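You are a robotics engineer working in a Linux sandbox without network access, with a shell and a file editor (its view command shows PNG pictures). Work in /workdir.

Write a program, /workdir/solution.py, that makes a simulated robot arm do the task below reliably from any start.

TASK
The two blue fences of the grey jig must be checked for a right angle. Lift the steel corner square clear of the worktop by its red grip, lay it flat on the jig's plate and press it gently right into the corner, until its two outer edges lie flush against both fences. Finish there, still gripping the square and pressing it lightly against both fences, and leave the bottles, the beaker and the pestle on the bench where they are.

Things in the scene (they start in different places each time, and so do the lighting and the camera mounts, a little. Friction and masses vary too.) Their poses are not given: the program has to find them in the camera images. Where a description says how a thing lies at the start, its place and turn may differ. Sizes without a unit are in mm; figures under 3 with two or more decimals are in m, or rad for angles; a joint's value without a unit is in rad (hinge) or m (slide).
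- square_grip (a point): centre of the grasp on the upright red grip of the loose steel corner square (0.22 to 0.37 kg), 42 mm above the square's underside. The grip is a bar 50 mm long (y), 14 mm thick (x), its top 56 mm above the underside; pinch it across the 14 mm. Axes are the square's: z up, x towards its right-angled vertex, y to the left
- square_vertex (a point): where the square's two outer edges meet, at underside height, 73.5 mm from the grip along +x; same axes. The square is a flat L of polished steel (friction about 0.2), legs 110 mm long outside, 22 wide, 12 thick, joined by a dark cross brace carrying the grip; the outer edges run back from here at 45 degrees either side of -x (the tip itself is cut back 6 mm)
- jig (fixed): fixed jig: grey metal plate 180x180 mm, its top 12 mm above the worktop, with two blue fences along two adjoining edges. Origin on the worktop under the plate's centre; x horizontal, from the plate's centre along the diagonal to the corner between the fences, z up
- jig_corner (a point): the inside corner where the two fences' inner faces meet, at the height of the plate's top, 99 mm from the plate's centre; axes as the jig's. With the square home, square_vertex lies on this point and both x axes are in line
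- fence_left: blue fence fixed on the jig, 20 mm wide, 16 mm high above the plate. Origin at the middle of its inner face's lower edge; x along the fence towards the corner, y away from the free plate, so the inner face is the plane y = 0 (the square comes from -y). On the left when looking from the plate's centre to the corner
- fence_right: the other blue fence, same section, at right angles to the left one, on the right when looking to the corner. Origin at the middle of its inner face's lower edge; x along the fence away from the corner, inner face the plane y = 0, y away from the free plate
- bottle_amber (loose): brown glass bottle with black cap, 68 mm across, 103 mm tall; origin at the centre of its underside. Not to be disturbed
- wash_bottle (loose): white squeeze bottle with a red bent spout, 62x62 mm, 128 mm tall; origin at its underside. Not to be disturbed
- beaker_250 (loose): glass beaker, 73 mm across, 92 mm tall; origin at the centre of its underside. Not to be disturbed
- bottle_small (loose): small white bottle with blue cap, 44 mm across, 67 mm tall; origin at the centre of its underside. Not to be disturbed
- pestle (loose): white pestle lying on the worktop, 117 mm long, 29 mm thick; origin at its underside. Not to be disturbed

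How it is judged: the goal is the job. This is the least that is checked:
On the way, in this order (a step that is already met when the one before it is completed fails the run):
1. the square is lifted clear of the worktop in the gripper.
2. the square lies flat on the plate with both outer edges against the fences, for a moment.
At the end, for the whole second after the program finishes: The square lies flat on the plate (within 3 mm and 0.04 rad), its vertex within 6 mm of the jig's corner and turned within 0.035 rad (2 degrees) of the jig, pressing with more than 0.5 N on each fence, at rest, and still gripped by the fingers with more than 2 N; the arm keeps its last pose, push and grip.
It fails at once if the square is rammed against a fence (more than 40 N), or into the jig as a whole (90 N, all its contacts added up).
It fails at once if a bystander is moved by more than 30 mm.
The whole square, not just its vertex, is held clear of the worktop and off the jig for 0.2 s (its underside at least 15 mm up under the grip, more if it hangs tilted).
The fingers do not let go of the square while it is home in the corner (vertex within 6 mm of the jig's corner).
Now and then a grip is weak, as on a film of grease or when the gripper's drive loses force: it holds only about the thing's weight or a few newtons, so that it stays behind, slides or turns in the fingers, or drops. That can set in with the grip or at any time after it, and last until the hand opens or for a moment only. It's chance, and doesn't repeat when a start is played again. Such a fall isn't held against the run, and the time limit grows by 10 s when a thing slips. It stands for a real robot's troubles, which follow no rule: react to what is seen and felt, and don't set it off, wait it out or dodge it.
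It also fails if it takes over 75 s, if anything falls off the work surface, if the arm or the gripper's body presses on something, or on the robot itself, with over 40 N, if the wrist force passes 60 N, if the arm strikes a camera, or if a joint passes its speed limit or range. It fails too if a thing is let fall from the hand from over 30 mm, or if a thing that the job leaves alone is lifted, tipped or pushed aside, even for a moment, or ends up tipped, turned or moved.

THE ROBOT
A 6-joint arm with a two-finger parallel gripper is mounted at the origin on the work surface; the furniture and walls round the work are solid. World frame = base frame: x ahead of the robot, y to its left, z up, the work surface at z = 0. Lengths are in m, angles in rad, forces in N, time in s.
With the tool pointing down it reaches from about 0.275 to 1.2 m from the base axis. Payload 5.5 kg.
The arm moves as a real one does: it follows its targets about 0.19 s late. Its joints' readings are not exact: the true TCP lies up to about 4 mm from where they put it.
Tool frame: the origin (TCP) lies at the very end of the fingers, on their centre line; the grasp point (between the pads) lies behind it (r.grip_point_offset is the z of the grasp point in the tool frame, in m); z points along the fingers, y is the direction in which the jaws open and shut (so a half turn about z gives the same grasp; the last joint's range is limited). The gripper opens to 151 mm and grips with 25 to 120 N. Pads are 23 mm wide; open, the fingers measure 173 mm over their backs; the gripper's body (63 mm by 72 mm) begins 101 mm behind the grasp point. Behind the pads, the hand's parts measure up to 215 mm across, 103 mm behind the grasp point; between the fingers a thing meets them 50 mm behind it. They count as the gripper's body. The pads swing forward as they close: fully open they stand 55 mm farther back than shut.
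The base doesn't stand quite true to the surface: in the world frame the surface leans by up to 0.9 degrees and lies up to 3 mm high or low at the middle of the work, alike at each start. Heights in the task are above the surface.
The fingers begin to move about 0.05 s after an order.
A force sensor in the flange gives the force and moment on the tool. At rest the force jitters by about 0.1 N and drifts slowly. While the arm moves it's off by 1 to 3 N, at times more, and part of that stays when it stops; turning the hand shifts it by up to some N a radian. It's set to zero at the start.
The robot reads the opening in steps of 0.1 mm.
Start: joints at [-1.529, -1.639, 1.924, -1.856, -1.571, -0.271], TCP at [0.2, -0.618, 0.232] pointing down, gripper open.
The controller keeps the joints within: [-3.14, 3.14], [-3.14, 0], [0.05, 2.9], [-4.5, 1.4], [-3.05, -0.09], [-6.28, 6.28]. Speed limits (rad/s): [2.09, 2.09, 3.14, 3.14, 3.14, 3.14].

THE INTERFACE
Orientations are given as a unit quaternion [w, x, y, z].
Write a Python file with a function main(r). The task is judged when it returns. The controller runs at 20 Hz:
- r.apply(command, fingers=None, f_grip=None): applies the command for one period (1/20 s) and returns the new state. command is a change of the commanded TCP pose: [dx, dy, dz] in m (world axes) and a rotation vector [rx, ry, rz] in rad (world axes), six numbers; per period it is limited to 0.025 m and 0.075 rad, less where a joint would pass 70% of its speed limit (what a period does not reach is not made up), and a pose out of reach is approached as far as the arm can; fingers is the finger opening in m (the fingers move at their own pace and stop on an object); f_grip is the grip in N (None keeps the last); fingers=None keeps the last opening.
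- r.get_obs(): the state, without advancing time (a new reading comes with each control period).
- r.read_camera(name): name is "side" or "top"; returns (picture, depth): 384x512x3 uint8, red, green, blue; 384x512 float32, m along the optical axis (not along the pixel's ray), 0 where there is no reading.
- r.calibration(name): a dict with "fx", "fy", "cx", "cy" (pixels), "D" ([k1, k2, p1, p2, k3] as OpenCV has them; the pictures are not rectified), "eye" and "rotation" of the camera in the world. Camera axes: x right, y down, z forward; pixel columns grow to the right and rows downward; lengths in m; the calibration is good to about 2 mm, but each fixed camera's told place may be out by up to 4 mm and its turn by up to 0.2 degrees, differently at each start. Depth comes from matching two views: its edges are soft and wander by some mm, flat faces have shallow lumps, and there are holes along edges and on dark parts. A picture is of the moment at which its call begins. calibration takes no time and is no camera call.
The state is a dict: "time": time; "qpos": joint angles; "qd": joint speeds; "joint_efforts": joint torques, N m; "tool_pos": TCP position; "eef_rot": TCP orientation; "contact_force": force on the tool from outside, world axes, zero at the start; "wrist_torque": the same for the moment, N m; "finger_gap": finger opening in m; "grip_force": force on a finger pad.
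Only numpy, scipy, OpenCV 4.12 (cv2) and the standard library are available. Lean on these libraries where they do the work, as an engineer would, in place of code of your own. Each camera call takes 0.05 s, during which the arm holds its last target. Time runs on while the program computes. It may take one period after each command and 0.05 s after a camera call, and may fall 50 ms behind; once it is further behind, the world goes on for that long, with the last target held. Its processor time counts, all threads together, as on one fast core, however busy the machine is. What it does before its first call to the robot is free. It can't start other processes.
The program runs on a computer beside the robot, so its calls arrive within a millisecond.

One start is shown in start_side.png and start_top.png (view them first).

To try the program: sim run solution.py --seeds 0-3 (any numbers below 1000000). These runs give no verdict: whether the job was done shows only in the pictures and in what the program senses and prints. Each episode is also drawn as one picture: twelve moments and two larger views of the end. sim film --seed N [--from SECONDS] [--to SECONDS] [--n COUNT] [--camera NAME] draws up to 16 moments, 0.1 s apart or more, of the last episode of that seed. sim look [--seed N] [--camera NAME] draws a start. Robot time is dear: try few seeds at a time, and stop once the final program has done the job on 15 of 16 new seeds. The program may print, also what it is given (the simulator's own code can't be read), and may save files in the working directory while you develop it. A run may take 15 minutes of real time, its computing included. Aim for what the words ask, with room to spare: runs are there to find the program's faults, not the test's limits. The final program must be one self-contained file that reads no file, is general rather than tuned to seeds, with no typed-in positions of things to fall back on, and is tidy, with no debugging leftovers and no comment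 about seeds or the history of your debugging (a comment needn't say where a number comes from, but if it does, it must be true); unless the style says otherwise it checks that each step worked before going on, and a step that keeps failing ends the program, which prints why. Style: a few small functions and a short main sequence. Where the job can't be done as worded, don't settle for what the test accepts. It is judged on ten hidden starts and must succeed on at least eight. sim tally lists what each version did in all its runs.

View /workdir/start_side.png

View /workdir/start_top.png

```bash
cd /workdir; ls -la; sim --help; nproc; python3 -c "import cv2, scipy; print(cv2.__version__, scipy.__version__)"
```

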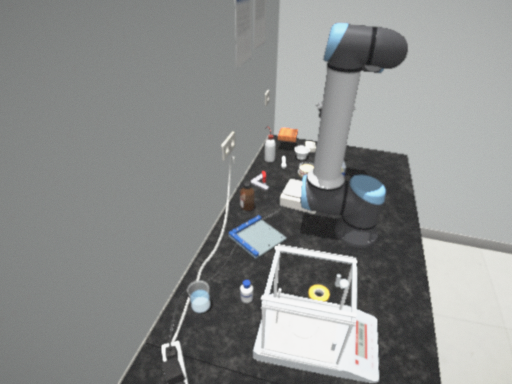

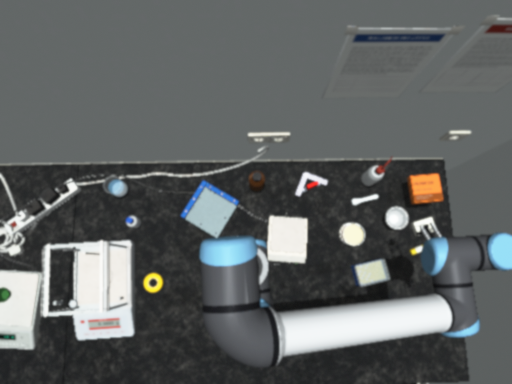

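```text
total 488
drwxr-xr-x  3 agent agent   4096 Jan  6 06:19 .
drwxr-xr-x 23 root  root    4096 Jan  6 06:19 ..
drwxr-xr-x  2 agent agent   4096 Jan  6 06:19 pics
-rw-r--r--  1 agent agent 275481 Jan  1  1970 start_side.png
-rw-r--r--  1 agent agent 206624 Jan  1  1970 start_top.png
usage: sim [-h] {run,look,film,tally} ...

positional arguments:
  {run,look,film,tally}

options:
  -h, --help            show this help message and exit
4
4.12.0 1.16.1
```

```bash
cd /workdir; sim run --help; sim look --help; sim film --help; mkdir -p dev; cat > dev/grab.py <<'E'
import numpy as np, pickle, time, os
def main(r):
    o=r.get_obs(); print(o, r.grip_point_offset, [a for a in dir(r) if not a.startswith('_')])
    d={'obs':o}
    for n in ('top','side'):
        d[n]=[r.read_camera(n) for i in range(4)]; d[n+'_cal']=r.calibration(n); print(d[n+'_cal'])
    i=0
    while os.path.exists(f'/workdir/dev/g{i}.pkl'): i+=1
    pickle.dump(d,open(f'/workdir/dev/g{i}.pkl','wb')); print(i)
E
sim run dev/grab.py --seeds 0-5; ls dev pics
```

```text
usage: sim run [-h] [--seeds SEEDS] [--film] program

positional arguments:
  program

options:
  -h, --help     show this help message and exit
  --seeds SEEDS
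  --film
usage: sim look [-h] [--seed SEED] [--camera CAMERA]

options:
  -h, --help       show this help message and exit
  --seed SEED
  --camera CAMERA
usage: sim film [-h] [--seed SEED] [--from START] [--to STOP] [--n N]
                [--camera CAMERA]

options:
  -h, --help       show this help message and exit
  --seed SEED
  --from START
  --to STOP
  --n N
  --camera CAMERA
seed 0: ran (1.7 s)
  peaks (forces smoothed over 0.04 s; joint_speed as a share of its limit): {'wrist_N': 0.04, 'joint_speed': 0.0}
  printed:
    {'time': 0.0, 'qpos': array([-1.52900118, -1.63870045,  1.92420226, -1.85629961, -1.5707998 ,
           -0.27100333]), 'qd': array([ 1.12613118e-03, -7.02323161e-04, -2.69385264e-03, -9.19258644e-04,
           -3.11751393e-03, -1.97408844e-05]), 'joint_efforts': array([ 1.66992747e-02, -3.98168635e+01, -4.73354414e+01, -4.56658624e+00,
            2.26376592e-02,  1.74225744e-03]), 'tool_pos': array([ 0.20001507, -0.6184764 ,  0.2320096 ]), 'eef_rot': array([ 1.65547145e-06,  8.08616882e-01, -5.88335566e-01, -9.05458380e-07]), 'contact_force': array([0., 0., 0.]), 'wrist_torque': array([-4.67192297e-05, -6.57354488e-04,  3.97640566e-04]), 'grip_force': 0.0, 'finger_gap': 0.15078100000000003} -0.018 ['IKError', 'apply', 'calibration', 'get_obs', 'grip_point_offset', 'read_camera']
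    {'fx': 366.8718343086561, 'fy': 366.8718343086561, 'cx': 254.53070769441663, 'cy': 196.32334307525494, 'D': array([-0.01979711,  0.        ,  0.        ,  0.        ,  0.        ]), 'eye': array([ 0.19814841, -0.00769377,  1.55492611]), 'rotation': array([-0.0656954 ,  0.70546402, -0.70303186,  0.06124401])}
    {'fx': 324.3020515764083, 'fy': 324.3020515764083, 'cx': 257.6500310775897, 'cy': 200.98125045107383, 'D': array([-0.09454606,  0.        ,  0.        ,  0.        ,  0.        ]), 'eye': array([0.11914146, 1.16610046, 0.98296754]), 'rotation': array([ 0.06256625, -0.11726226,  0.88633067, -0.44356845])}
    0
seed 1: ran (1.7 s)
  peaks (forces smoothed over 0.04 s; joint_speed as a share of its limit): {'wrist_N': 0.04, 'joint_speed': 0.0}
  printed:
    {'time': 0.0, 'qpos': array([-1.52899972, -1.63869911,  1.92420022, -1.85630106, -1.57079939,
           -0.27099947]), 'qd': array([-5.62366181e-04,  4.87949715e-04, -2.33372526e-03, -4.66404566e-06,
            1.58104716e-03,  2.11075502e-03]), 'joint_efforts': array([ 1.75821665e-02, -3.98222023e+01, -4.73334263e+01, -4.56598161e+00,
            2.71366791e-02,  3.90510077e-03]), 'tool_pos': array([ 0.20001621, -0.61847789,  0.23201029]), 'eef_rot': array([ 2.36913343e-06,  8.08616176e-01, -5.88336536e-01, -7.61513517e-08]), 'contact_force': array([0., 0., 0.]), 'wrist_torque': array([0.00761911, 0.00507912, 0.00287097]), 'grip_force': 0.0, 'finger_gap': 0.15078100000000003} -0.018 ['IKError', 'apply', 'calibration', 'get_obs', 'grip_point_offset', 'read_camera']
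    {'fx': 366.8718343086561, 'fy': 366.8718343086561, 'cx': 254.53070769441663, 'cy': 196.32334307525494, 'D': array([-0.01979711,  0.        ,  0.        ,  0.        ,  0.        ]), 'eye': array([ 0.20037459, -0.01911498,  1.55191813]), 'rotation': array([ 0.05702688, -0.69798168,  0.71173377, -0.05481376])}
    {'fx': 324.3020515764083, 'fy': 324.3020515764083, 'cx': 257.6500310775897, 'cy': 200.98125045107383, 'D': array([-0.09454606,  0.        ,  0.        ,  0.        ,  0.        ]), 'eye': array([0.13685117, 1.17111093, 1.005831  ]), 'rotation': array([ 0.05611577, -0.112624  ,  0.89019395, -0.43786024])}
    3
seed 2: ran (1.7 s)
  peaks (forces smoothed over 0.04 s; joint_speed as a share of its limit): {'wrist_N': 0.04, 'joint_speed': 0.0}
  printed:
    {'time': 0.0, 'qpos': array([-1.52899776, -1.63869906,  1.92420116, -1.85629974, -1.57080098,
           -0.2709983 ]), 'qd': array([-0.00086686, -0.00103653,  0.00130405,  0.00097793,  0.00039793,
           -0.00181514]), 'joint_efforts': array([ 1.67139007e-02, -3.98257911e+01, -4.73356005e+01, -4.56666741e+00,
            2.30070891e-02, -2.81904159e-03]), 'tool_pos': array([ 0.20001675, -0.61847647,  0.23200948]), 'eef_rot': array([ 1.96004999e-06,  8.08616410e-01, -5.88336215e-01, -1.41361038e-06]), 'contact_force': array([0., 0., 0.]), 'wrist_torque': array([-0.00011696,  0.00110689,  0.0008347 ]), 'grip_force': 0.0, 'finger_gap': 0.15078100000000003} -0.018 ['IKError', 'apply', 'calibration', 'get_obs', 'grip_point_offset', 'read_camera']
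    {'fx': 366.8718343086561, 'fy': 366.8718343086561, 'cx': 254.53070769441663, 'cy': 196.32334307525494, 'D': array([-0.01979711,  0.        ,  0.        ,  0.        ,  0.        ]), 'eye': array([ 0.18510646, -0.0259031 ,  1.57862044]), 'rotation': array([ 0.06630619, -0.69369786,  0.71492665, -0.0571547 ])}
    {'fx': 324.3020515764083, 'fy': 324.3020515764083, 'cx': 257.6500310775897, 'cy': 200.98125045107383, 'D': array([-0.09454606,  0.        ,  0.        ,  0.        ,  0.        ]), 'eye': array([0.14133448, 1.16487   , 1.00047665]), 'rotation': array([ 0.06535678, -0.11666085,  0.88984991, -0.4362177 ])}
    1
seed 3: ran (1.7 s)
  peaks (forces smoothed over 0.04 s; joint_speed as a share of its limit): {'wrist_N': 0.04, 'joint_speed': 0.0}
  printed:
    {'time': 0.0, 'qpos': array([-1.52899917, -1.63869932,  1.9241997 , -1.85629991, -1.57079743,
           -0.27100024]), 'qd': array([-1.26896738e-03,  1.27750167e-03,  1.85490492e-05,  1.46397743e-03,
           -1.56393526e-03, -1.24174148e-03]), 'joint_efforts': array([ 1.33062978e-02, -3.98318207e+01, -4.73365177e+01, -4.56209973e+00,
            2.49283259e-02, -4.70152389e-04]), 'tool_pos': array([ 0.20001733, -0.61847757,  0.23201063]), 'eef_rot': array([ 1.59501898e-06,  8.08616564e-01, -5.88336003e-01,  5.62483905e-07]), 'contact_force': array([0., 0., 0.]), 'wrist_torque': array([-0.0059981 ,  0.00093947,  0.00457251]), 'grip_force': 0.0, 'finger_gap': 0.15078100000000003} -0.018 ['IKError', 'apply', 'calibration', 'get_obs', 'grip_point_offset', 'read_camera']
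    {'fx': 366.8718343086561, 'fy': 366.8718343086561, 'cx': 254.53070769441663, 'cy': 196.32334307525494, 'D': array([-0.01979711,  0.        ,  0.        ,  0.        ,  0.        ]), 'eye': array([ 0.20055171, -0.02641475,  1.57383123]), 'rotation': array([ 0.0623954 , -0.69990595,  0.70947329, -0.05372267])}
    {'fx': 324.3020515764083, 'fy': 324.3020515764083, 'cx': 257.6500310775897, 'cy': 200.98125045107383, 'D': array([-0.09454606,  0.        ,  0.        ,  0.        ,  0.        ]), 'eye': array([0.11891225, 1.16154973, 0.99697553]), 'rotation': array([ 0.05523152, -0.14407615,  0.88666267, -0.43591382])}
    2
seed 4: ran (1.7 s)
  peaks (forces smoothed over 0.04 s; joint_speed as a share of its limit): {'wrist_N': 0.04, 'joint_speed': 0.0}
  printed:
    {'time': 0.0, 'qpos': array([-1.52899938, -1.63869905,  1.92420075, -1.85629874, -1.57079909,
           -0.27100034]), 'qd': array([-0.00036173,  0.00063572, -0.00094317, -0.00099294, -0.00220854,
            0.00056107]), 'joint_efforts': array([ 1.60038683e-02, -3.98289501e+01, -4.73365359e+01, -4.56505285e+00,
            1.93660100e-02, -2.11424060e-03]), 'tool_pos': array([ 0.20001649, -0.6184766 ,  0.23200962]), 'eef_rot': array([ 1.13601431e-06,  8.08616533e-01, -5.88336046e-01, -8.60503415e-07]), 'contact_force': array([0., 0., 0.]), 'wrist_torque': array([ 0.00106402, -0.00199007,  0.00931253]), 'grip_force': 0.0, 'finger_gap': 0.15078100000000003} -0.018 ['IKError', 'apply', 'calibration', 'get_obs', 'grip_point_offset', 'read_camera']
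    {'fx': 366.8718343086561, 'fy': 366.8718343086561, 'cx': 254.53070769441663, 'cy': 196.32334307525494, 'D': array([-0.01979711,  0.        ,  0.        ,  0.        ,  0.        ]), 'eye': array([ 0.2021342 , -0.02059692,  1.54936354]), 'rotation': array([ 0.06491683, -0.69295535,  0.7152974 , -0.06283558])}
    {'fx': 324.3020515764083, 'fy': 324.3020515764083, 'cx': 257.6500310775897, 'cy': 200.98125045107383, 'D': array([-0.09454606,  0.        ,  0.        ,  0.        ,  0.        ]), 'eye': array([0.12596517, 1.17306533, 1.00644047]), 'rotation': array([ 0.05500809, -0.13920543,  0.88356366, -0.44374679])}
    5
seed 5: ran (1.7 s)
  peaks (forces smoothed over 0.04 s; joint_speed as a share of its limit): {'wrist_N': 0.04, 'joint_speed': 0.0}
  printed:
    {'time': 0.0, 'qpos': array([-1.52899906, -1.63870059,  1.92420037, -1.85630213, -1.57079881,
           -0.27100217]), 'qd': array([ 5.68618927e-04,  2.63444728e-03, -1.43906255e-03, -2.08234940e-03,
           -3.29040976e-04, -5.81317399e-05]), 'joint_efforts': array([ 1.64065856e-02, -3.98364120e+01, -4.73406139e+01, -4.56317632e+00,
            1.82732746e-02,  2.00918325e-03]), 'tool_pos': array([ 0.20001686, -0.61847802,  0.23201125]), 'eef_rot': array([ 3.13325151e-06,  8.08617165e-01, -5.88335178e-01,  9.01249264e-07]), 'contact_force': array([0., 0., 0.]), 'wrist_torque': array([-0.00896229, -0.00315214, -0.00076461]), 'grip_force': 0.0, 'finger_gap': 0.15078100000000003} -0.018 ['IKError', 'apply', 'calibration', 'get_obs', 'grip_point_offset', 'read_camera']
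    {'fx': 366.8718343086561, 'fy': 366.8718343086561, 'cx': 254.53070769441663, 'cy': 196.32334307525494, 'D': array([-0.01979711,  0.        ,  0.        ,  0.        ,  0.        ]), 'eye': array([ 0.17616108, -0.02029361,  1.57899623]), 'rotation': array([ 0.06771152, -0.69732963,  0.71073973, -0.06321059])}
    {'fx': 324.3020515764083, 'fy': 324.3020515764083, 'cx': 257.6500310775897, 'cy': 200.98125045107383, 'D': array([-0.09454606,  0.        ,  0.        ,  0.        ,  0.        ]), 'eye': array([0.14878484, 1.16123937, 0.99042359]), 'rotation': array([ 0.05963493, -0.1089892 ,  0.89236871, -0.43386993])}
    4
6 run
dev:
g0.pkl
g1.pkl
g2.pkl
g3.pkl
g4.pkl
g5.pkl
grab.py

pics:
```

```bash
cd /workdir; cat > dev/view.py <<'E'
import pickle,numpy as np,cv2
T=[];S=[];F=[]
for i in range(6):
    d=pickle.load(open(f'dev/g{i}.pkl','rb'))
    t=np.mean([x[0] for x in d['top']],0).astype(np.uint8); s=np.mean([x[0] for x in d['side']],0).astype(np.uint8)
    T.append(cv2.resize(t[140:280,110:420],None,fx=3,fy=3,interpolation=cv2.INTER_CUBIC))
    S.append(cv2.resize(s[120:300,180:340],None,fx=4,fy=4,interpolation=cv2.INTER_CUBIC))
cv2.imwrite('dev/T.png',np.vstack([np.hstack(T[i:i+2]) for i in (0,2,4)])[...,::-1])
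cv2.imwrite('dev/S.png',np.vstack([np.hstack(S[i:i+3]) for i in (0,3)])[...,::-1])
E
python3 dev/view.py; python3 -c "import matplotlib; print(matplotlib.__version__)"
```

View /workdir/dev/T.png

View /workdir/dev/S.png

```text
Traceback (most recent call last):
  File "<string>", line 1, in <module>
    import matplotlib; print(matplotlib.__version__)
    ^^^^^^^^^^^^^^^^^
ModuleNotFoundError: No module named 'matplotlib'
```

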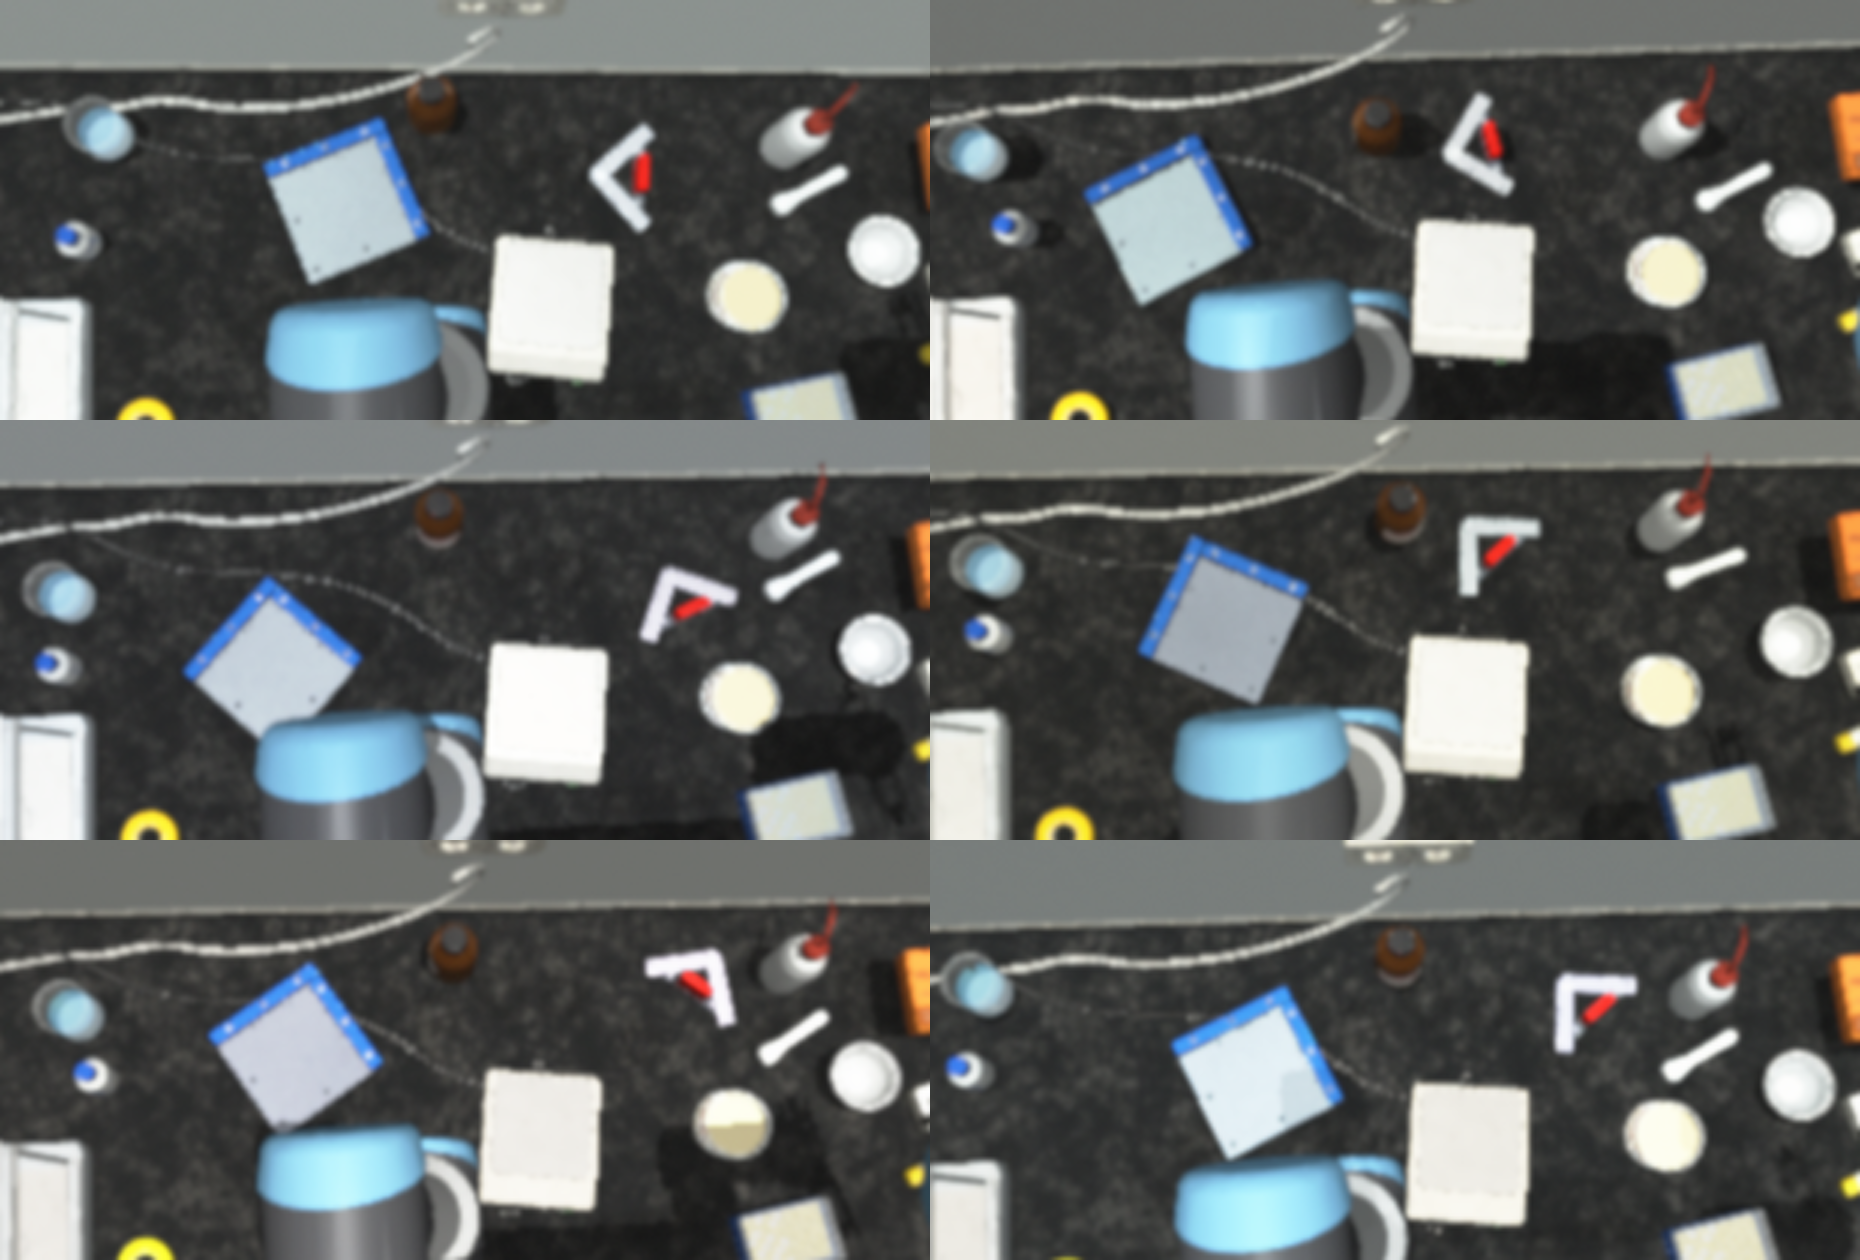

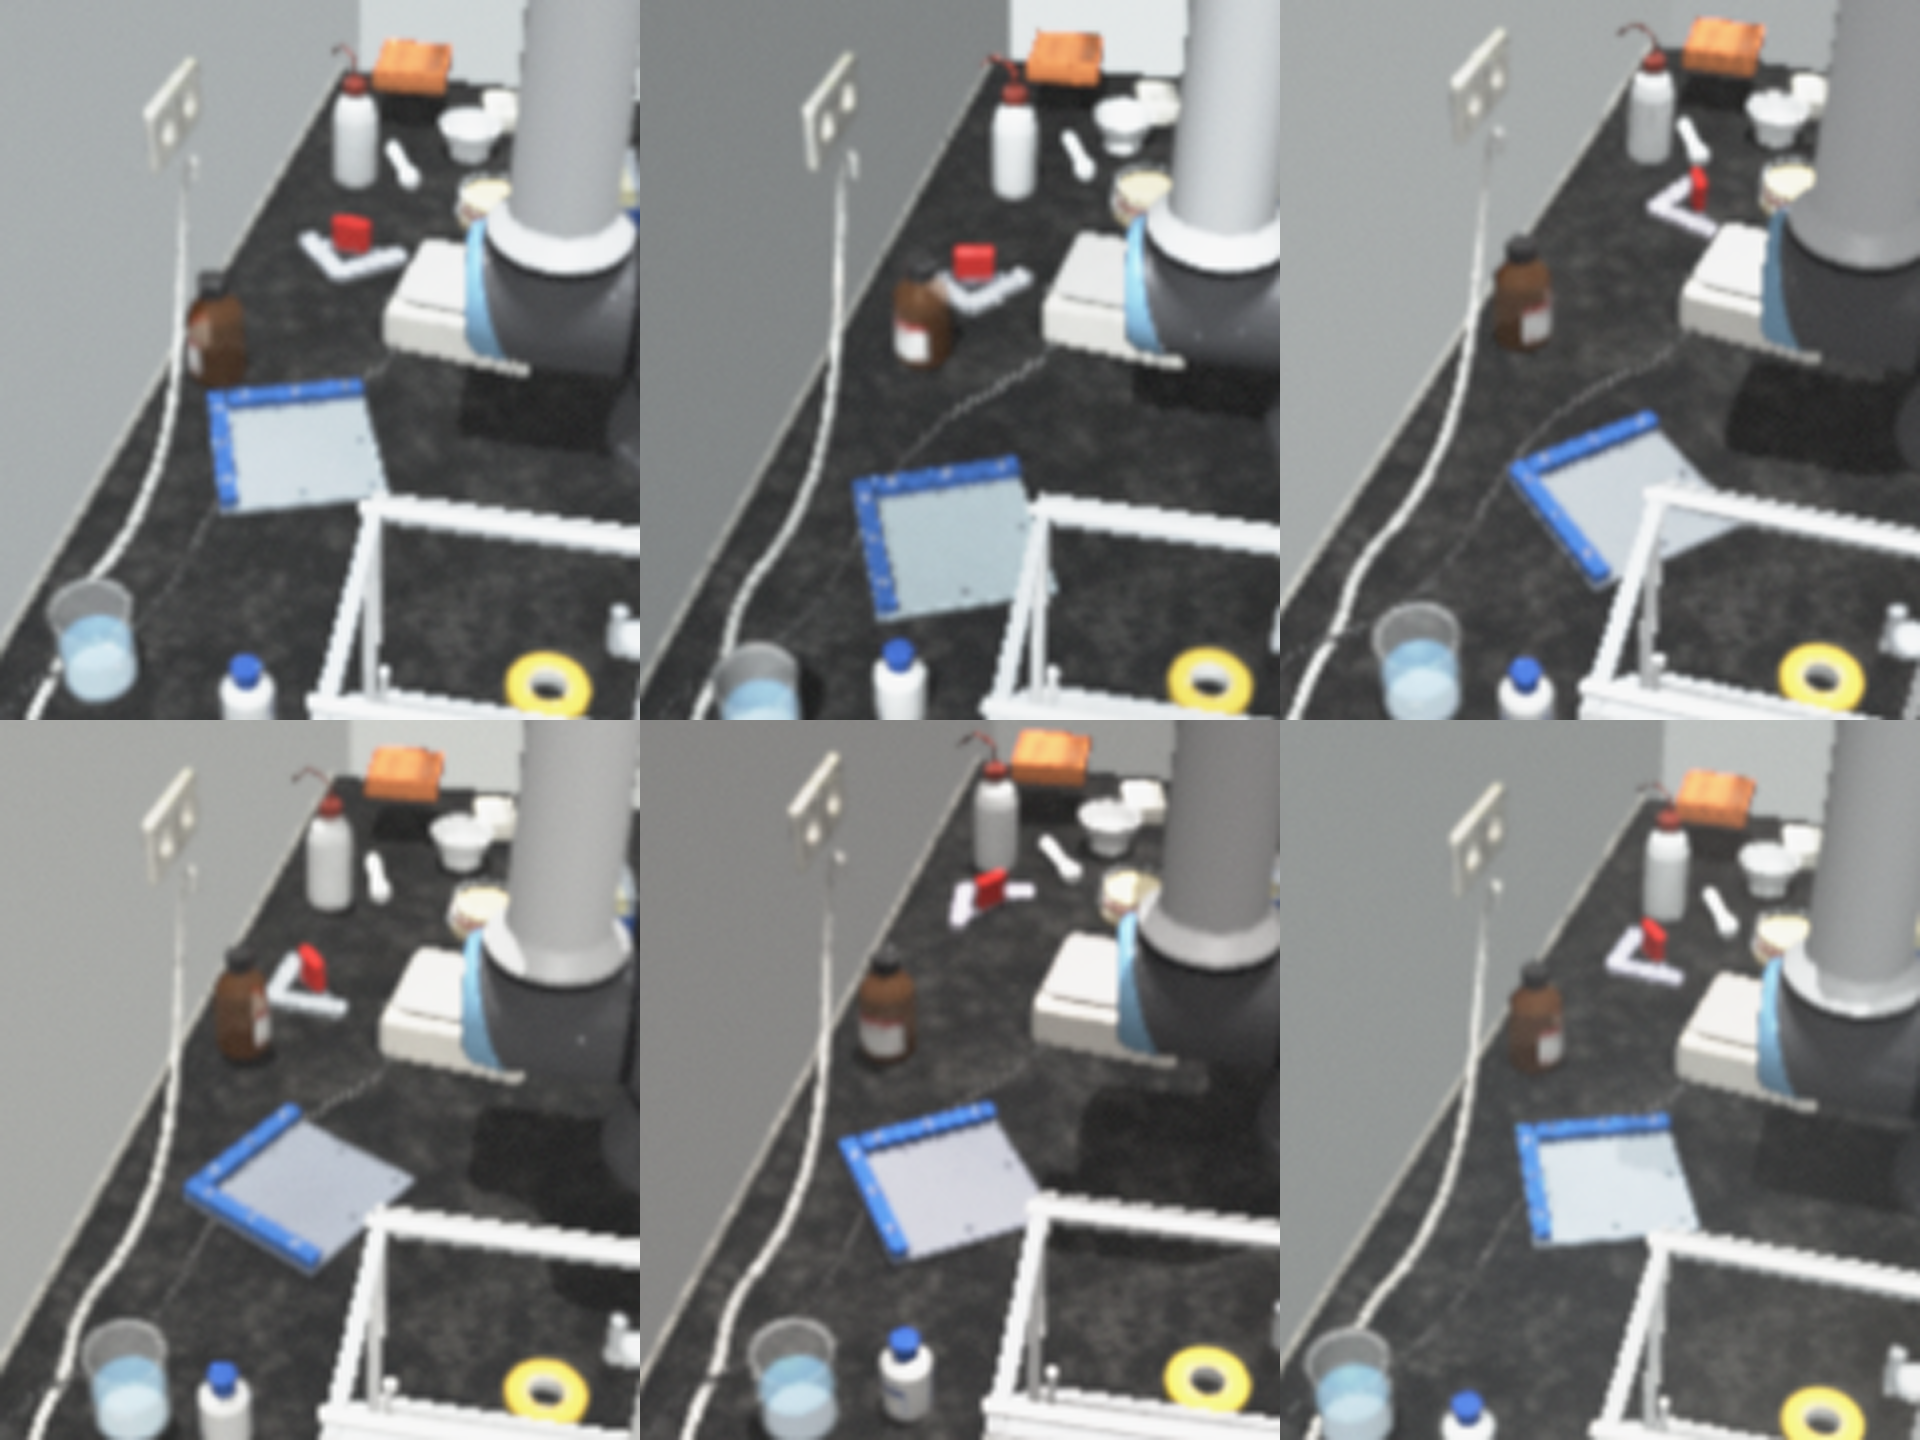

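```bash
cd /workdir; cat > dev/geo.py <<'E'
import pickle,numpy as np,cv2
from scipy.spatial.transform import Rotation as Rot
def cloud(d,n):
    c=d[n+'_cal']; K=np.array([[c['fx'],0,c['cx']],[0,c['fy'],c['cy']],[0,0,1]]); R=Rot.from_quat(c['rotation'],scalar_first=True).as_matrix()
    uv=np.stack(np.meshgrid(np.arange(512),np.arange(384)),-1).astype(np.float32).reshape(-1,1,2)
    xy=cv2.undistortPoints(uv,K,c['D']).reshape(384,512,2); ray=np.dstack([xy,np.ones((384,512))])@R.T
    D=np.array([x[1] for x in d[n]]); z=D.sum(0)/np.maximum((D>0).sum(0),1); z[z==0]=np.nan
    return c['eye']+ray*z[...,None], np.mean([x[0] for x in d[n]],0), D
if __name__=='__main__':
  out=[]
  for i in (0,4):
    d=pickle.load(open(f'dev/g{i}.pkl','rb'))
    P,I,D=cloud(d,'top')
    print(np.nanmedian(np.std(D[:,200:230,190:220],0)), np.std([x[0][200:230,190:220].astype(float) for x in d['top']],0).mean())
    h=cv2.applyColorMap(np.clip((np.nan_to_num(P[...,2])+.02)/.15*255,0,255).astype(np.uint8),cv2.COLORMAP_TURBO); h[np.isnan(P[...,2])]=0
    out.append(cv2.resize(h[140:280,110:420],None,fx=5,fy=5,interpolation=cv2.INTER_NEAREST))
    for uv in [(255,150),(255,160),(255,166),(255,175),(220,205),(323,196),(290,240),(100,290),(50,300)]: print(uv,P[uv[1],uv[0]].round(3),I[uv[1],uv[0]])
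  cv2.imwrite('dev/H.png',np.vstack(out))
E
python3 dev/geo.py
```

View /workdir/dev/H.png

```text
0.0029771929 0.34420599177414635
(255, 150) [0.632 0.    0.179] [139.5 146.  142.5]
(255, 160) [0.63  0.001 0.044] [144.25 150.5  147.  ]
(255, 166) [0.582 0.    0.126] [72.   68.5  65.25]
(255, 175) [0.546 0.    0.12 ] [64.75 40.75 24.75]
(220, 205) [0.44  0.149 0.015] [198. 215. 220.]
(323, 196) [ 0.476 -0.285  0.038] [231.    40.25  32.  ]
(290, 240) [ 0.289 -0.14   0.084] [245. 246. 244.]
(100, 290) [0.09  0.608 0.08 ] [248.25 249.   247.  ]
(50, 300) [0.073 0.675 0.314] [238.75 243.   243.  ]
0.0030090688 0.25713954388489585
(255, 150) [ 0.632 -0.019  0.16 ] [111.75 113.   110.  ]
(255, 160) [ 0.624 -0.018  0.046] [161.75 162.   155.  ]
(255, 166) [ 0.614 -0.018 -0.014] [50.75 51.5  50.  ]
(255, 175) [ 0.544 -0.017  0.096] [84.  52.5 31. ]
(220, 205) [0.436 0.138 0.006] [200.75 206.   219.  ]
(323, 196) [ 0.469 -0.314 -0.007] [55.   54.5  53.25]
(290, 240) [ 0.274 -0.155  0.072] [239.   236.75 232.  ]
(100, 290) [0.088 0.618 0.065] [240.5 238.  234. ]
(50, 300) [0.069 0.7   0.282] [168. 168. 165.]
```

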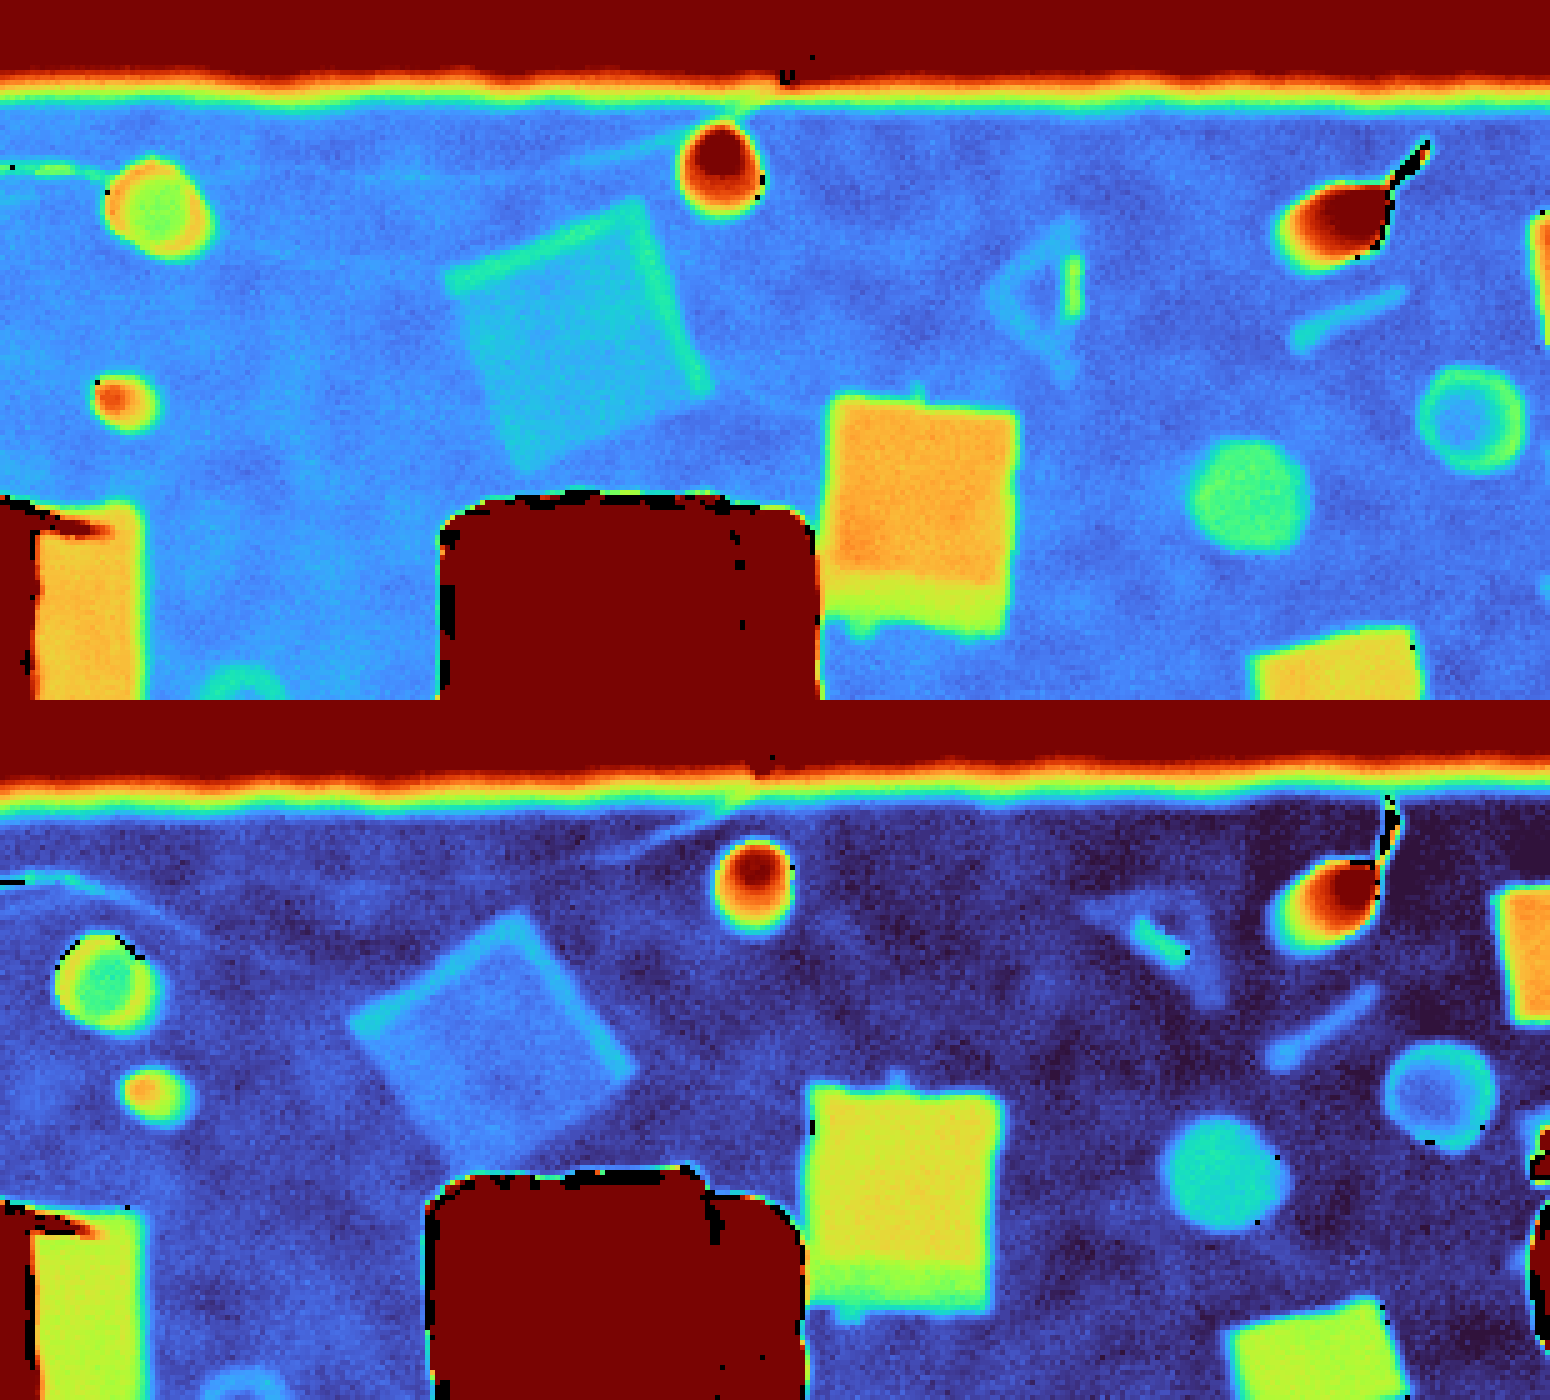

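```bash
cd /workdir; cat > dev/geo2.py <<'E'
import sys; sys.path.insert(0,'dev')
from geo import *
from scipy.optimize import least_squares
Z=[]
for i in range(6):
    d=pickle.load(open(f'dev/g{i}.pkl','rb'))
    for n in ('top','side'):
        P,I,D=cloud(d,n); p=P.reshape(-1,3); 
        m=(abs(p[:,2])<.03)&(I.reshape(-1,3).max(1)<90)&(p[:,0]<.6)&(p[:,0]>.1)&(abs(p[:,1])<.6); q=p[m]
        A=np.c_[q[:,0]-.45,q[:,1],np.ones(len(q))]
        s=least_squares(lambda c:A@c-q[:,2],[0,0,0],loss='cauchy',f_scale=.003).x
        h=p[:,2]-np.c_[p[:,0]-.45,p[:,1],np.ones(len(p))]@s
        am=(abs(p[:,0]-.54)<.06)&(abs(p[:,1]+.03)<.08); wb=(abs(p[:,0]-.52)<.08)&(abs(p[:,1]+.5)<.1); hp=(abs(p[:,1]+.14)<.05)&(p[:,0]>.25)&(p[:,0]<.45)&(h>.06)&(h<.1)
        print(i,n,s.round(4),np.std(np.clip(A@s-q[:,2],-.01,.01)).round(4),'amber',h[am].max().round(3),'wash',h[wb].max().round(3),'hot',p[hp,0].max().round(3))
        if n=='top':
            red=(I[...,0]>150)&(I[...,1]<70)&(P[...,2]<.07)&(P[...,0]>.35); v,u=np.median(np.argwhere(red),0).astype(int)
            Z.append(cv2.resize(I[v-25:v+25,u-25:u+25].astype(np.uint8),None,fx=10,fy=10,interpolation=cv2.INTER_NEAREST))
cv2.imwrite('dev/Z.png',np.vstack([np.hstack(Z[:3]),np.hstack(Z[3:])])[...,::-1])
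E
python3 dev/geo2.py
```

View /workdir/dev/Z.png

```text
0 top [-0.0081  0.0083  0.0045] 0.0029 amber 0.145 wash 0.169 hot 0.371
0 side [-0.0093  0.0088 -0.0006] 0.003 amber 0.243 wash 0.151 hot 0.362
1 top [-0.0063  0.01    0.0075] 0.0031 amber 0.147 wash 0.172 hot 0.371
1 side [-0.0048  0.01   -0.0058] 0.0033 amber 0.14 wash 0.16 hot 0.374
2 top [-0.0074  0.0059 -0.0006] 0.003 amber 0.144 wash 0.173 hot 0.368
2 side [-0.0063  0.0048  0.003 ] 0.0028 amber 0.145 wash 0.159 hot 0.37
3 top [-0.007   0.0106  0.0003] 0.003 amber 0.229 wash 0.173 hot 0.368
3 side [-0.0078  0.0051  0.0022] 0.003 amber 0.144 wash 0.156 hot 0.366
4 top [-0.0095  0.0084 -0.0112] 0.0033 amber 0.143 wash 0.169 hot 0.369
4 side [-0.0088  0.0086  0.003 ] 0.0031 amber 0.141 wash 0.157 hot 0.367
5 top [-0.0104  0.0084 -0.0001] 0.003 amber 0.233 wash 0.171 hot 0.361
5 side [-0.0091  0.0073 -0.0033] 0.003 amber 0.141 wash 0.158 hot 0.372
```

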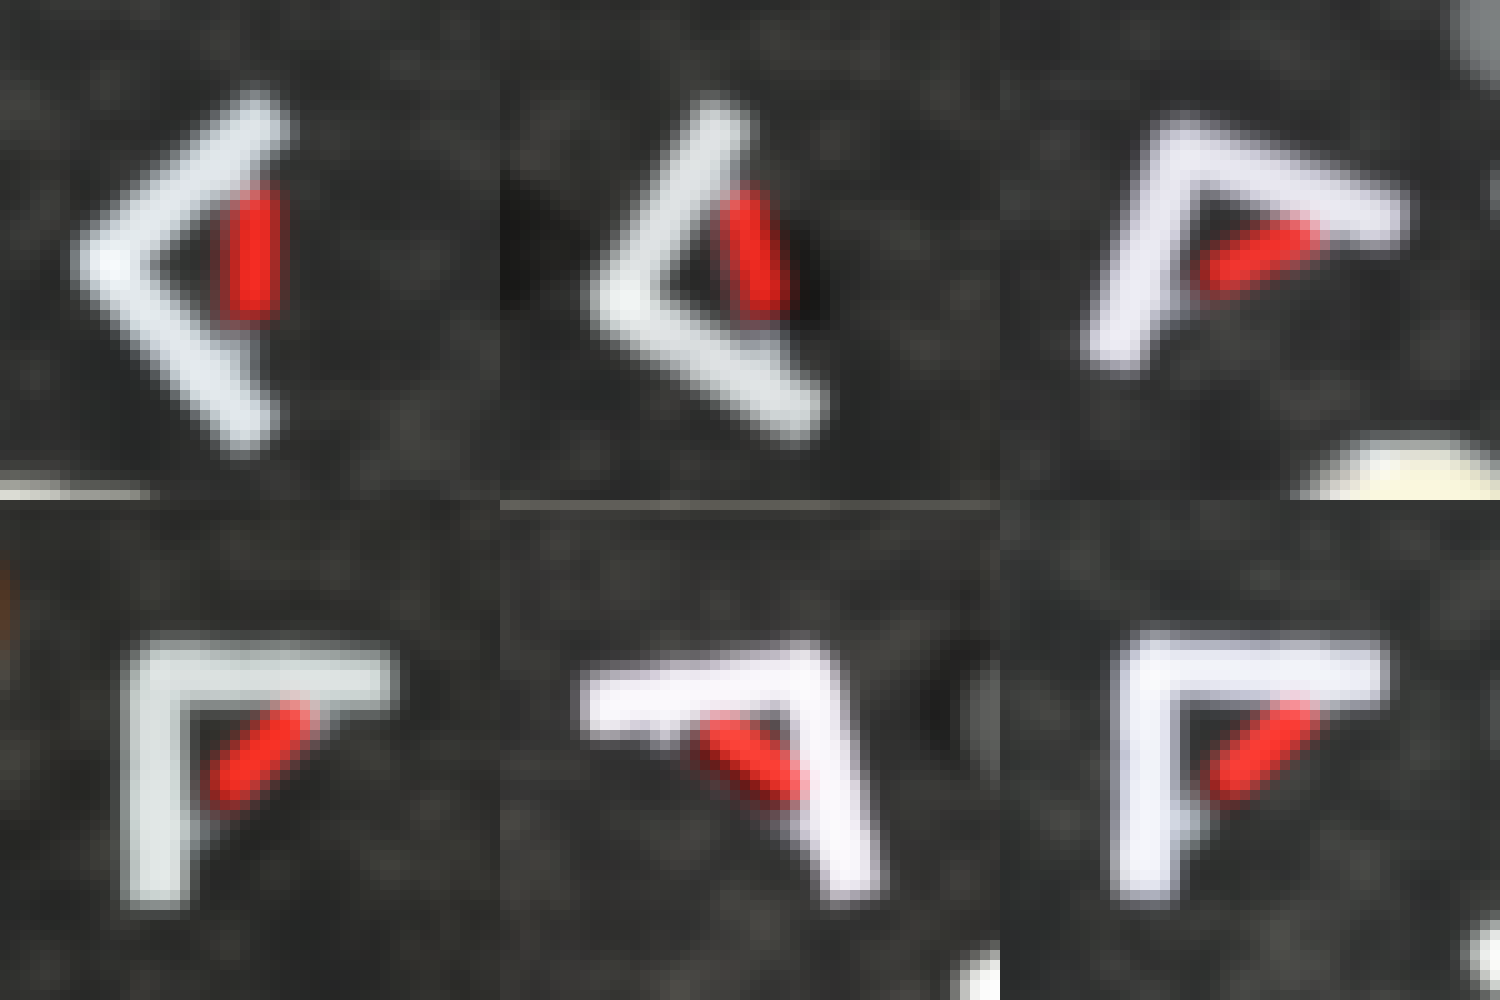

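```bash
cd /workdir; cat > dev/vision.py <<'E'
from types import SimpleNamespace

import cv2
import numpy as np
from scipy.ndimage import map_coordinates
from scipy.optimize import least_squares, minimize
from scipy.spatial import cKDTree
from scipy.spatial.transform import Rotation

UP = np.array([0.0, 0.0, 1.0])
GRIP_HEIGHT, GRIP_TO_VERTEX = 0.042, 0.0735
LEG_LENGTH, LEG_WIDTH, LEG_THICKNESS = 0.110, 0.022, 0.012
PLATE_HEIGHT, FENCE_WIDTH, FENCE_HEIGHT, FENCE_LENGTH = 0.012, 0.020, 0.016, 0.180


class Failure(Exception):
    """A step did not work."""


def look(r, name):
    """Average a few frames into a picture, a point cloud and the worktop's plane."""
    pictures, depths = map(np.array, zip(*[r.read_camera(name) for _ in range(3)]))
    cal = r.calibration(name)
    view = SimpleNamespace(
        rgb=pictures.mean(0), eye=np.array(cal["eye"]), D=np.array(cal["D"]),
        R=Rotation.from_quat(cal["rotation"], scalar_first=True).as_matrix(),
        K=np.array([[cal["fx"], 0, cal["cx"]], [0, cal["fy"], cal["cy"]], [0, 0, 1]]))
    readings = (depths > 0).sum(0)
    depth = depths.sum(0) / np.where(readings > 0, readings, np.nan)
    pixels = np.indices(depth.shape, float)[::-1].reshape(2, -1).T
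    rays = cv2.undistortPoints(pixels[:, None], view.K, view.D).reshape(*depth.shape, 2)
    view.rays = np.dstack([rays, np.ones_like(depth)]) @ view.R.T
    view.cloud = view.eye + view.rays * depth[..., None]
    x, y, z = view.cloud.transpose(2, 0, 1)
    top = view.cloud[(abs(z) < 0.03) & (view.rgb.max(2) < 110) & (np.hypot(x, y) < 0.85)][::10]
    view.plane = least_squares(lambda c: top[:, :2] @ c[:2] + c[2] - top[:, 2], np.zeros(3),
                               loss="cauchy", f_scale=0.003).x
    view.height = z - view.cloud[..., :2] @ view.plane[:2] - view.plane[2]
    return view


def above(plane, xy, height):
    """The point(s) at a height above the worktop."""
    xy = np.asarray(xy)[..., :2]
    return np.concatenate([xy, (xy @ plane[:2] + plane[2] + height)[..., None]], -1)


def sample(view, image, points):
    """Read an image where world points project into it."""
    local = (points - view.eye) @ view.R
    uv = cv2.projectPoints(local, np.zeros(3), np.zeros(3), view.K, view.D)[0][:, 0]
    return map_coordinates(image, uv.T[::-1], order=1, mode="nearest")


def blobs(mask, smallest, largest):
    """Masks of the connected regions with an area, in pixels, in the given range."""
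    _, labels, stats, _ = cv2.connectedComponentsWithStats(mask.astype(np.uint8))
    return [labels == i for i, area in enumerate(stats[:, 4]) if i and smallest < area < largest]


def centre(view, plane, blob, height):
    """Where the middle of a blob lies, given its height above the worktop."""
    ray = view.rays[blob].mean(0)
    reach = (above(plane, view.eye, height)[2] - view.eye[2]) / (ray[2] - ray[:2] @ plane[:2])
    return (view.eye + reach * ray)[:2]


def l_template(tip, length, width):
    """Points on and round an L whose outer corner is at x = tip, and how far inside it each is."""
    grid = np.mgrid[-0.012:length + 0.012:0.003, -0.012:length + 0.012:0.003].reshape(2, -1)
    near, far = grid.min(0), grid.max(0)
    inside = np.min([near, width - near, length - far], 0)
    a, b = grid[:, inside > -0.011]
    points = np.c_[tip - (a + b) / np.sqrt(2), (a - b) / np.sqrt(2)]
    return points, np.tanh(inside[inside > -0.011] / 0.004)


def fit_template(view, plane, images, template, xy, height):
    """Best (score, x, y, yaw) of a template near xy, by its correlation with the images."""
    points, values = template

    def cost(pose):
        c, s = np.cos(pose[2]), np.sin(pose[2])
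        world = above(plane, points @ [[c, s], [-s, c]] + pose[:2], height)
        return -np.mean([np.corrcoef(sample(view, im, world), values)[0, 1] for im in images])

    start = min((np.r_[xy, yaw] for yaw in np.radians(np.arange(0, 360, 8))), key=cost)
    simplex = start + np.vstack([np.zeros(3), np.diag([0.004, 0.004, 0.06])])
    fit = minimize(cost, start, method="Nelder-Mead",
                   options={"initial_simplex": simplex, "xatol": 2e-4})
    return -fit.fun, *fit.x


def frame(plane, yaw):
    """Axes that lie flat on the worktop, x at the given heading."""
    normal = np.r_[-plane[:2], 1]
    return Rotation.align_vectors([normal], [UP])[0] * Rotation.from_rotvec(yaw * UP)


def find_jig(view, plane):
    """The jig's inside corner and axes, from the blue L of its fences."""
    red, green, blue = view.rgb.transpose(2, 0, 1)
    blueness = np.clip((blue - red) / (blue + 30), 0, 0.6)
    height = PLATE_HEIGHT + 0.75 * FENCE_HEIGHT
    to_corner = 0.046  # from the centroid of the fences
    template = l_template(to_corner + FENCE_WIDTH * np.sqrt(2), FENCE_LENGTH, FENCE_WIDTH)
    fits = [fit_template(view, plane, [blueness], template, centre(view, plane, b, height), height)
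            for b in blobs((blueness > 0.35) & ~(view.height > 0.06), 150, 900)]
    score, x, y, yaw = max(fits, default=(0, 0, 0, 0))
    print('jig',np.round(fits,4))
    if score < 0.7:
        raise Failure("the jig's fences were not found")
    axes = frame(plane, yaw)
    return above(plane, (x, y), PLATE_HEIGHT) + axes.apply([to_corner, 0, 0]), axes


def find_square(view, plane):
    """The square's grasp point, from its red grip, and its axes, from its bright raised legs."""
    red, green, blue = view.rgb.transpose(2, 0, 1)
    template = l_template(GRIP_TO_VERTEX, LEG_LENGTH, LEG_WIDTH)
    images = [view.rgb[..., :2].min(2), np.nan_to_num(view.height)]
    fits = []
    for blob in blobs((red > 70) & (red > 2.2 * np.maximum(green, blue)), 25, 200):
        level = max(np.percentile(images[1][blob], 90) - 0.044, 0)
        xy = centre(view, plane, blob, level + GRIP_HEIGHT)
        score, x, y, yaw = fit_template(view, plane, images, template, xy, level + LEG_THICKNESS)
        print('  sq',blob.sum(),np.round([score,level,*xy,x-xy[0],y-xy[1],yaw],4))
        fits.append((score, *xy, yaw, level))
    score, x, y, yaw, level = max(fits, default=(0, 0, 0, 0, 0))
    if score < 0.45:
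        raise Failure("the square was not found standing upright")
    return above(plane, (x, y), level + GRIP_HEIGHT), frame(plane, yaw)
E
cat > dev/tv.py <<'E'
import sys,pickle,time,glob; sys.path.insert(0,'dev')
from vision import *
class F:
    def __init__(s,d): s.d=d; s.i=0
    def read_camera(s,n): s.i+=1; return s.d[n][s.i%len(s.d[n])]
    def calibration(s,n): return s.d[n+'_cal']
for f in sorted(glob.glob('dev/g*.pkl')):
    r=F(pickle.load(open(f,'rb'))); t=time.process_time()
    v=look(r,'top'); s=look(r,'side'); pl=(v.plane+s.plane)/2; print(f,v.plane.round(4),s.plane.round(4),time.process_time()-t)
    find_jig(v,pl); find_square(v,pl); print(time.process_time()-t)
E
OMP_NUM_THREADS=1 python3 dev/tv.py
```

```text
dev/g0.pkl [-0.0085  0.0084  0.0084] [-0.0095  0.0102  0.0029] 0.22735865599999994
jig [[0.9252 0.4857 0.1065 5.8954]]
  sq 32 [ 0.25    0.122   0.5176 -0.4981 -0.0141 -0.013   1.839 ]
  sq 68 [ 8.3390e-01  5.7000e-03  4.6840e-01 -2.8640e-01  0.0000e+00  1.3000e-03
  1.5261e+00]
0.7789598819999999
dev/g1.pkl [-0.0065  0.01    0.0105] [-0.004   0.0113 -0.0045] 0.20813025500000015
jig [[0.9092 0.4514 0.2546 5.9558]]
  sq 67 [ 0.2585  0.8705  0.6379 -0.5124  0.0049 -0.0258  0.7299]
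  sq 38 [ 0.2321  0.1234  0.4996 -0.4461  0.0121 -0.0187  2.1964]
  sq 66 [ 8.3970e-01  5.6000e-03  4.9430e-01 -1.9240e-01 -8.0000e-04  3.6000e-03
  1.7961e+00]
0.6324335719999998
dev/g2.pkl [-0.0089  0.0059  0.0035] [-0.0064  0.004   0.0058] 0.0885210329999997
jig [[0.9179 0.4099 0.2255 0.0718]]
  sq 57 [ 0.2433  0.8739  0.634  -0.5096  0.0037 -0.0259  0.6955]
  sq 32 [ 0.2759  0.1247  0.5307 -0.4985 -0.0198 -0.0256  2.7147]
  sq 52 [ 7.330e-01  6.800e-03  4.237e-01 -3.669e-01 -6.000e-04 -2.000e-03
  4.491e-01]
0.5343999559999997
dev/g3.pkl [-0.0081  0.0106  0.004 ] [-0.0075  0.0059  0.0052] 0.14184040600000003
jig [[0.9198 0.4588 0.2008 0.359 ]]
  sq 77 [ 0.224   0.8738  0.6282 -0.5033  0.0044 -0.026   0.7015]
  sq 34 [ 0.3335  0.1214  0.5282 -0.443   0.008   0.0268  2.9756]
  sq 58 [ 0.748   0.0052  0.4922 -0.2042  0.0014 -0.0012  0.7418]
0.6455657549999998
dev/g4.pkl [-0.0091  0.0082 -0.0071] [-0.0064  0.0088  0.0057] 0.09657379899999974
jig [[0.8823 0.4715 0.1783 6.1101]]
  sq 67 [ 0.2618  0.8818  0.628  -0.5058  0.0037 -0.024   0.7043]
  sq 38 [ 0.3489  0.1213  0.5197 -0.5239  0.0241  0.0172  3.4004]
  sq 56 [ 6.4820e-01  4.4000e-03  4.9610e-01 -3.8580e-01 -9.0000e-04 -2.6000e-03
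  5.6245e+00]
0.7068542559999997
dev/g5.pkl [-0.0103  0.0084  0.0046] [-0.0075  0.0095 -0.0006] 0.09635743600000035
jig [[0.9166 0.4529 0.1147 5.9482]]
  sq 80 [ 0.2564  0.8756  0.6267 -0.5063  0.0038 -0.0268  0.7059]
  sq 33 [ 0.2795  0.1237  0.4881 -0.4867  0.0186 -0.0199  2.342 ]
  sq 55 [ 6.927e-01  6.300e-03  4.695e-01 -3.453e-01  4.000e-04  1.200e-03
  7.156e-01]
0.6043436650000005
```

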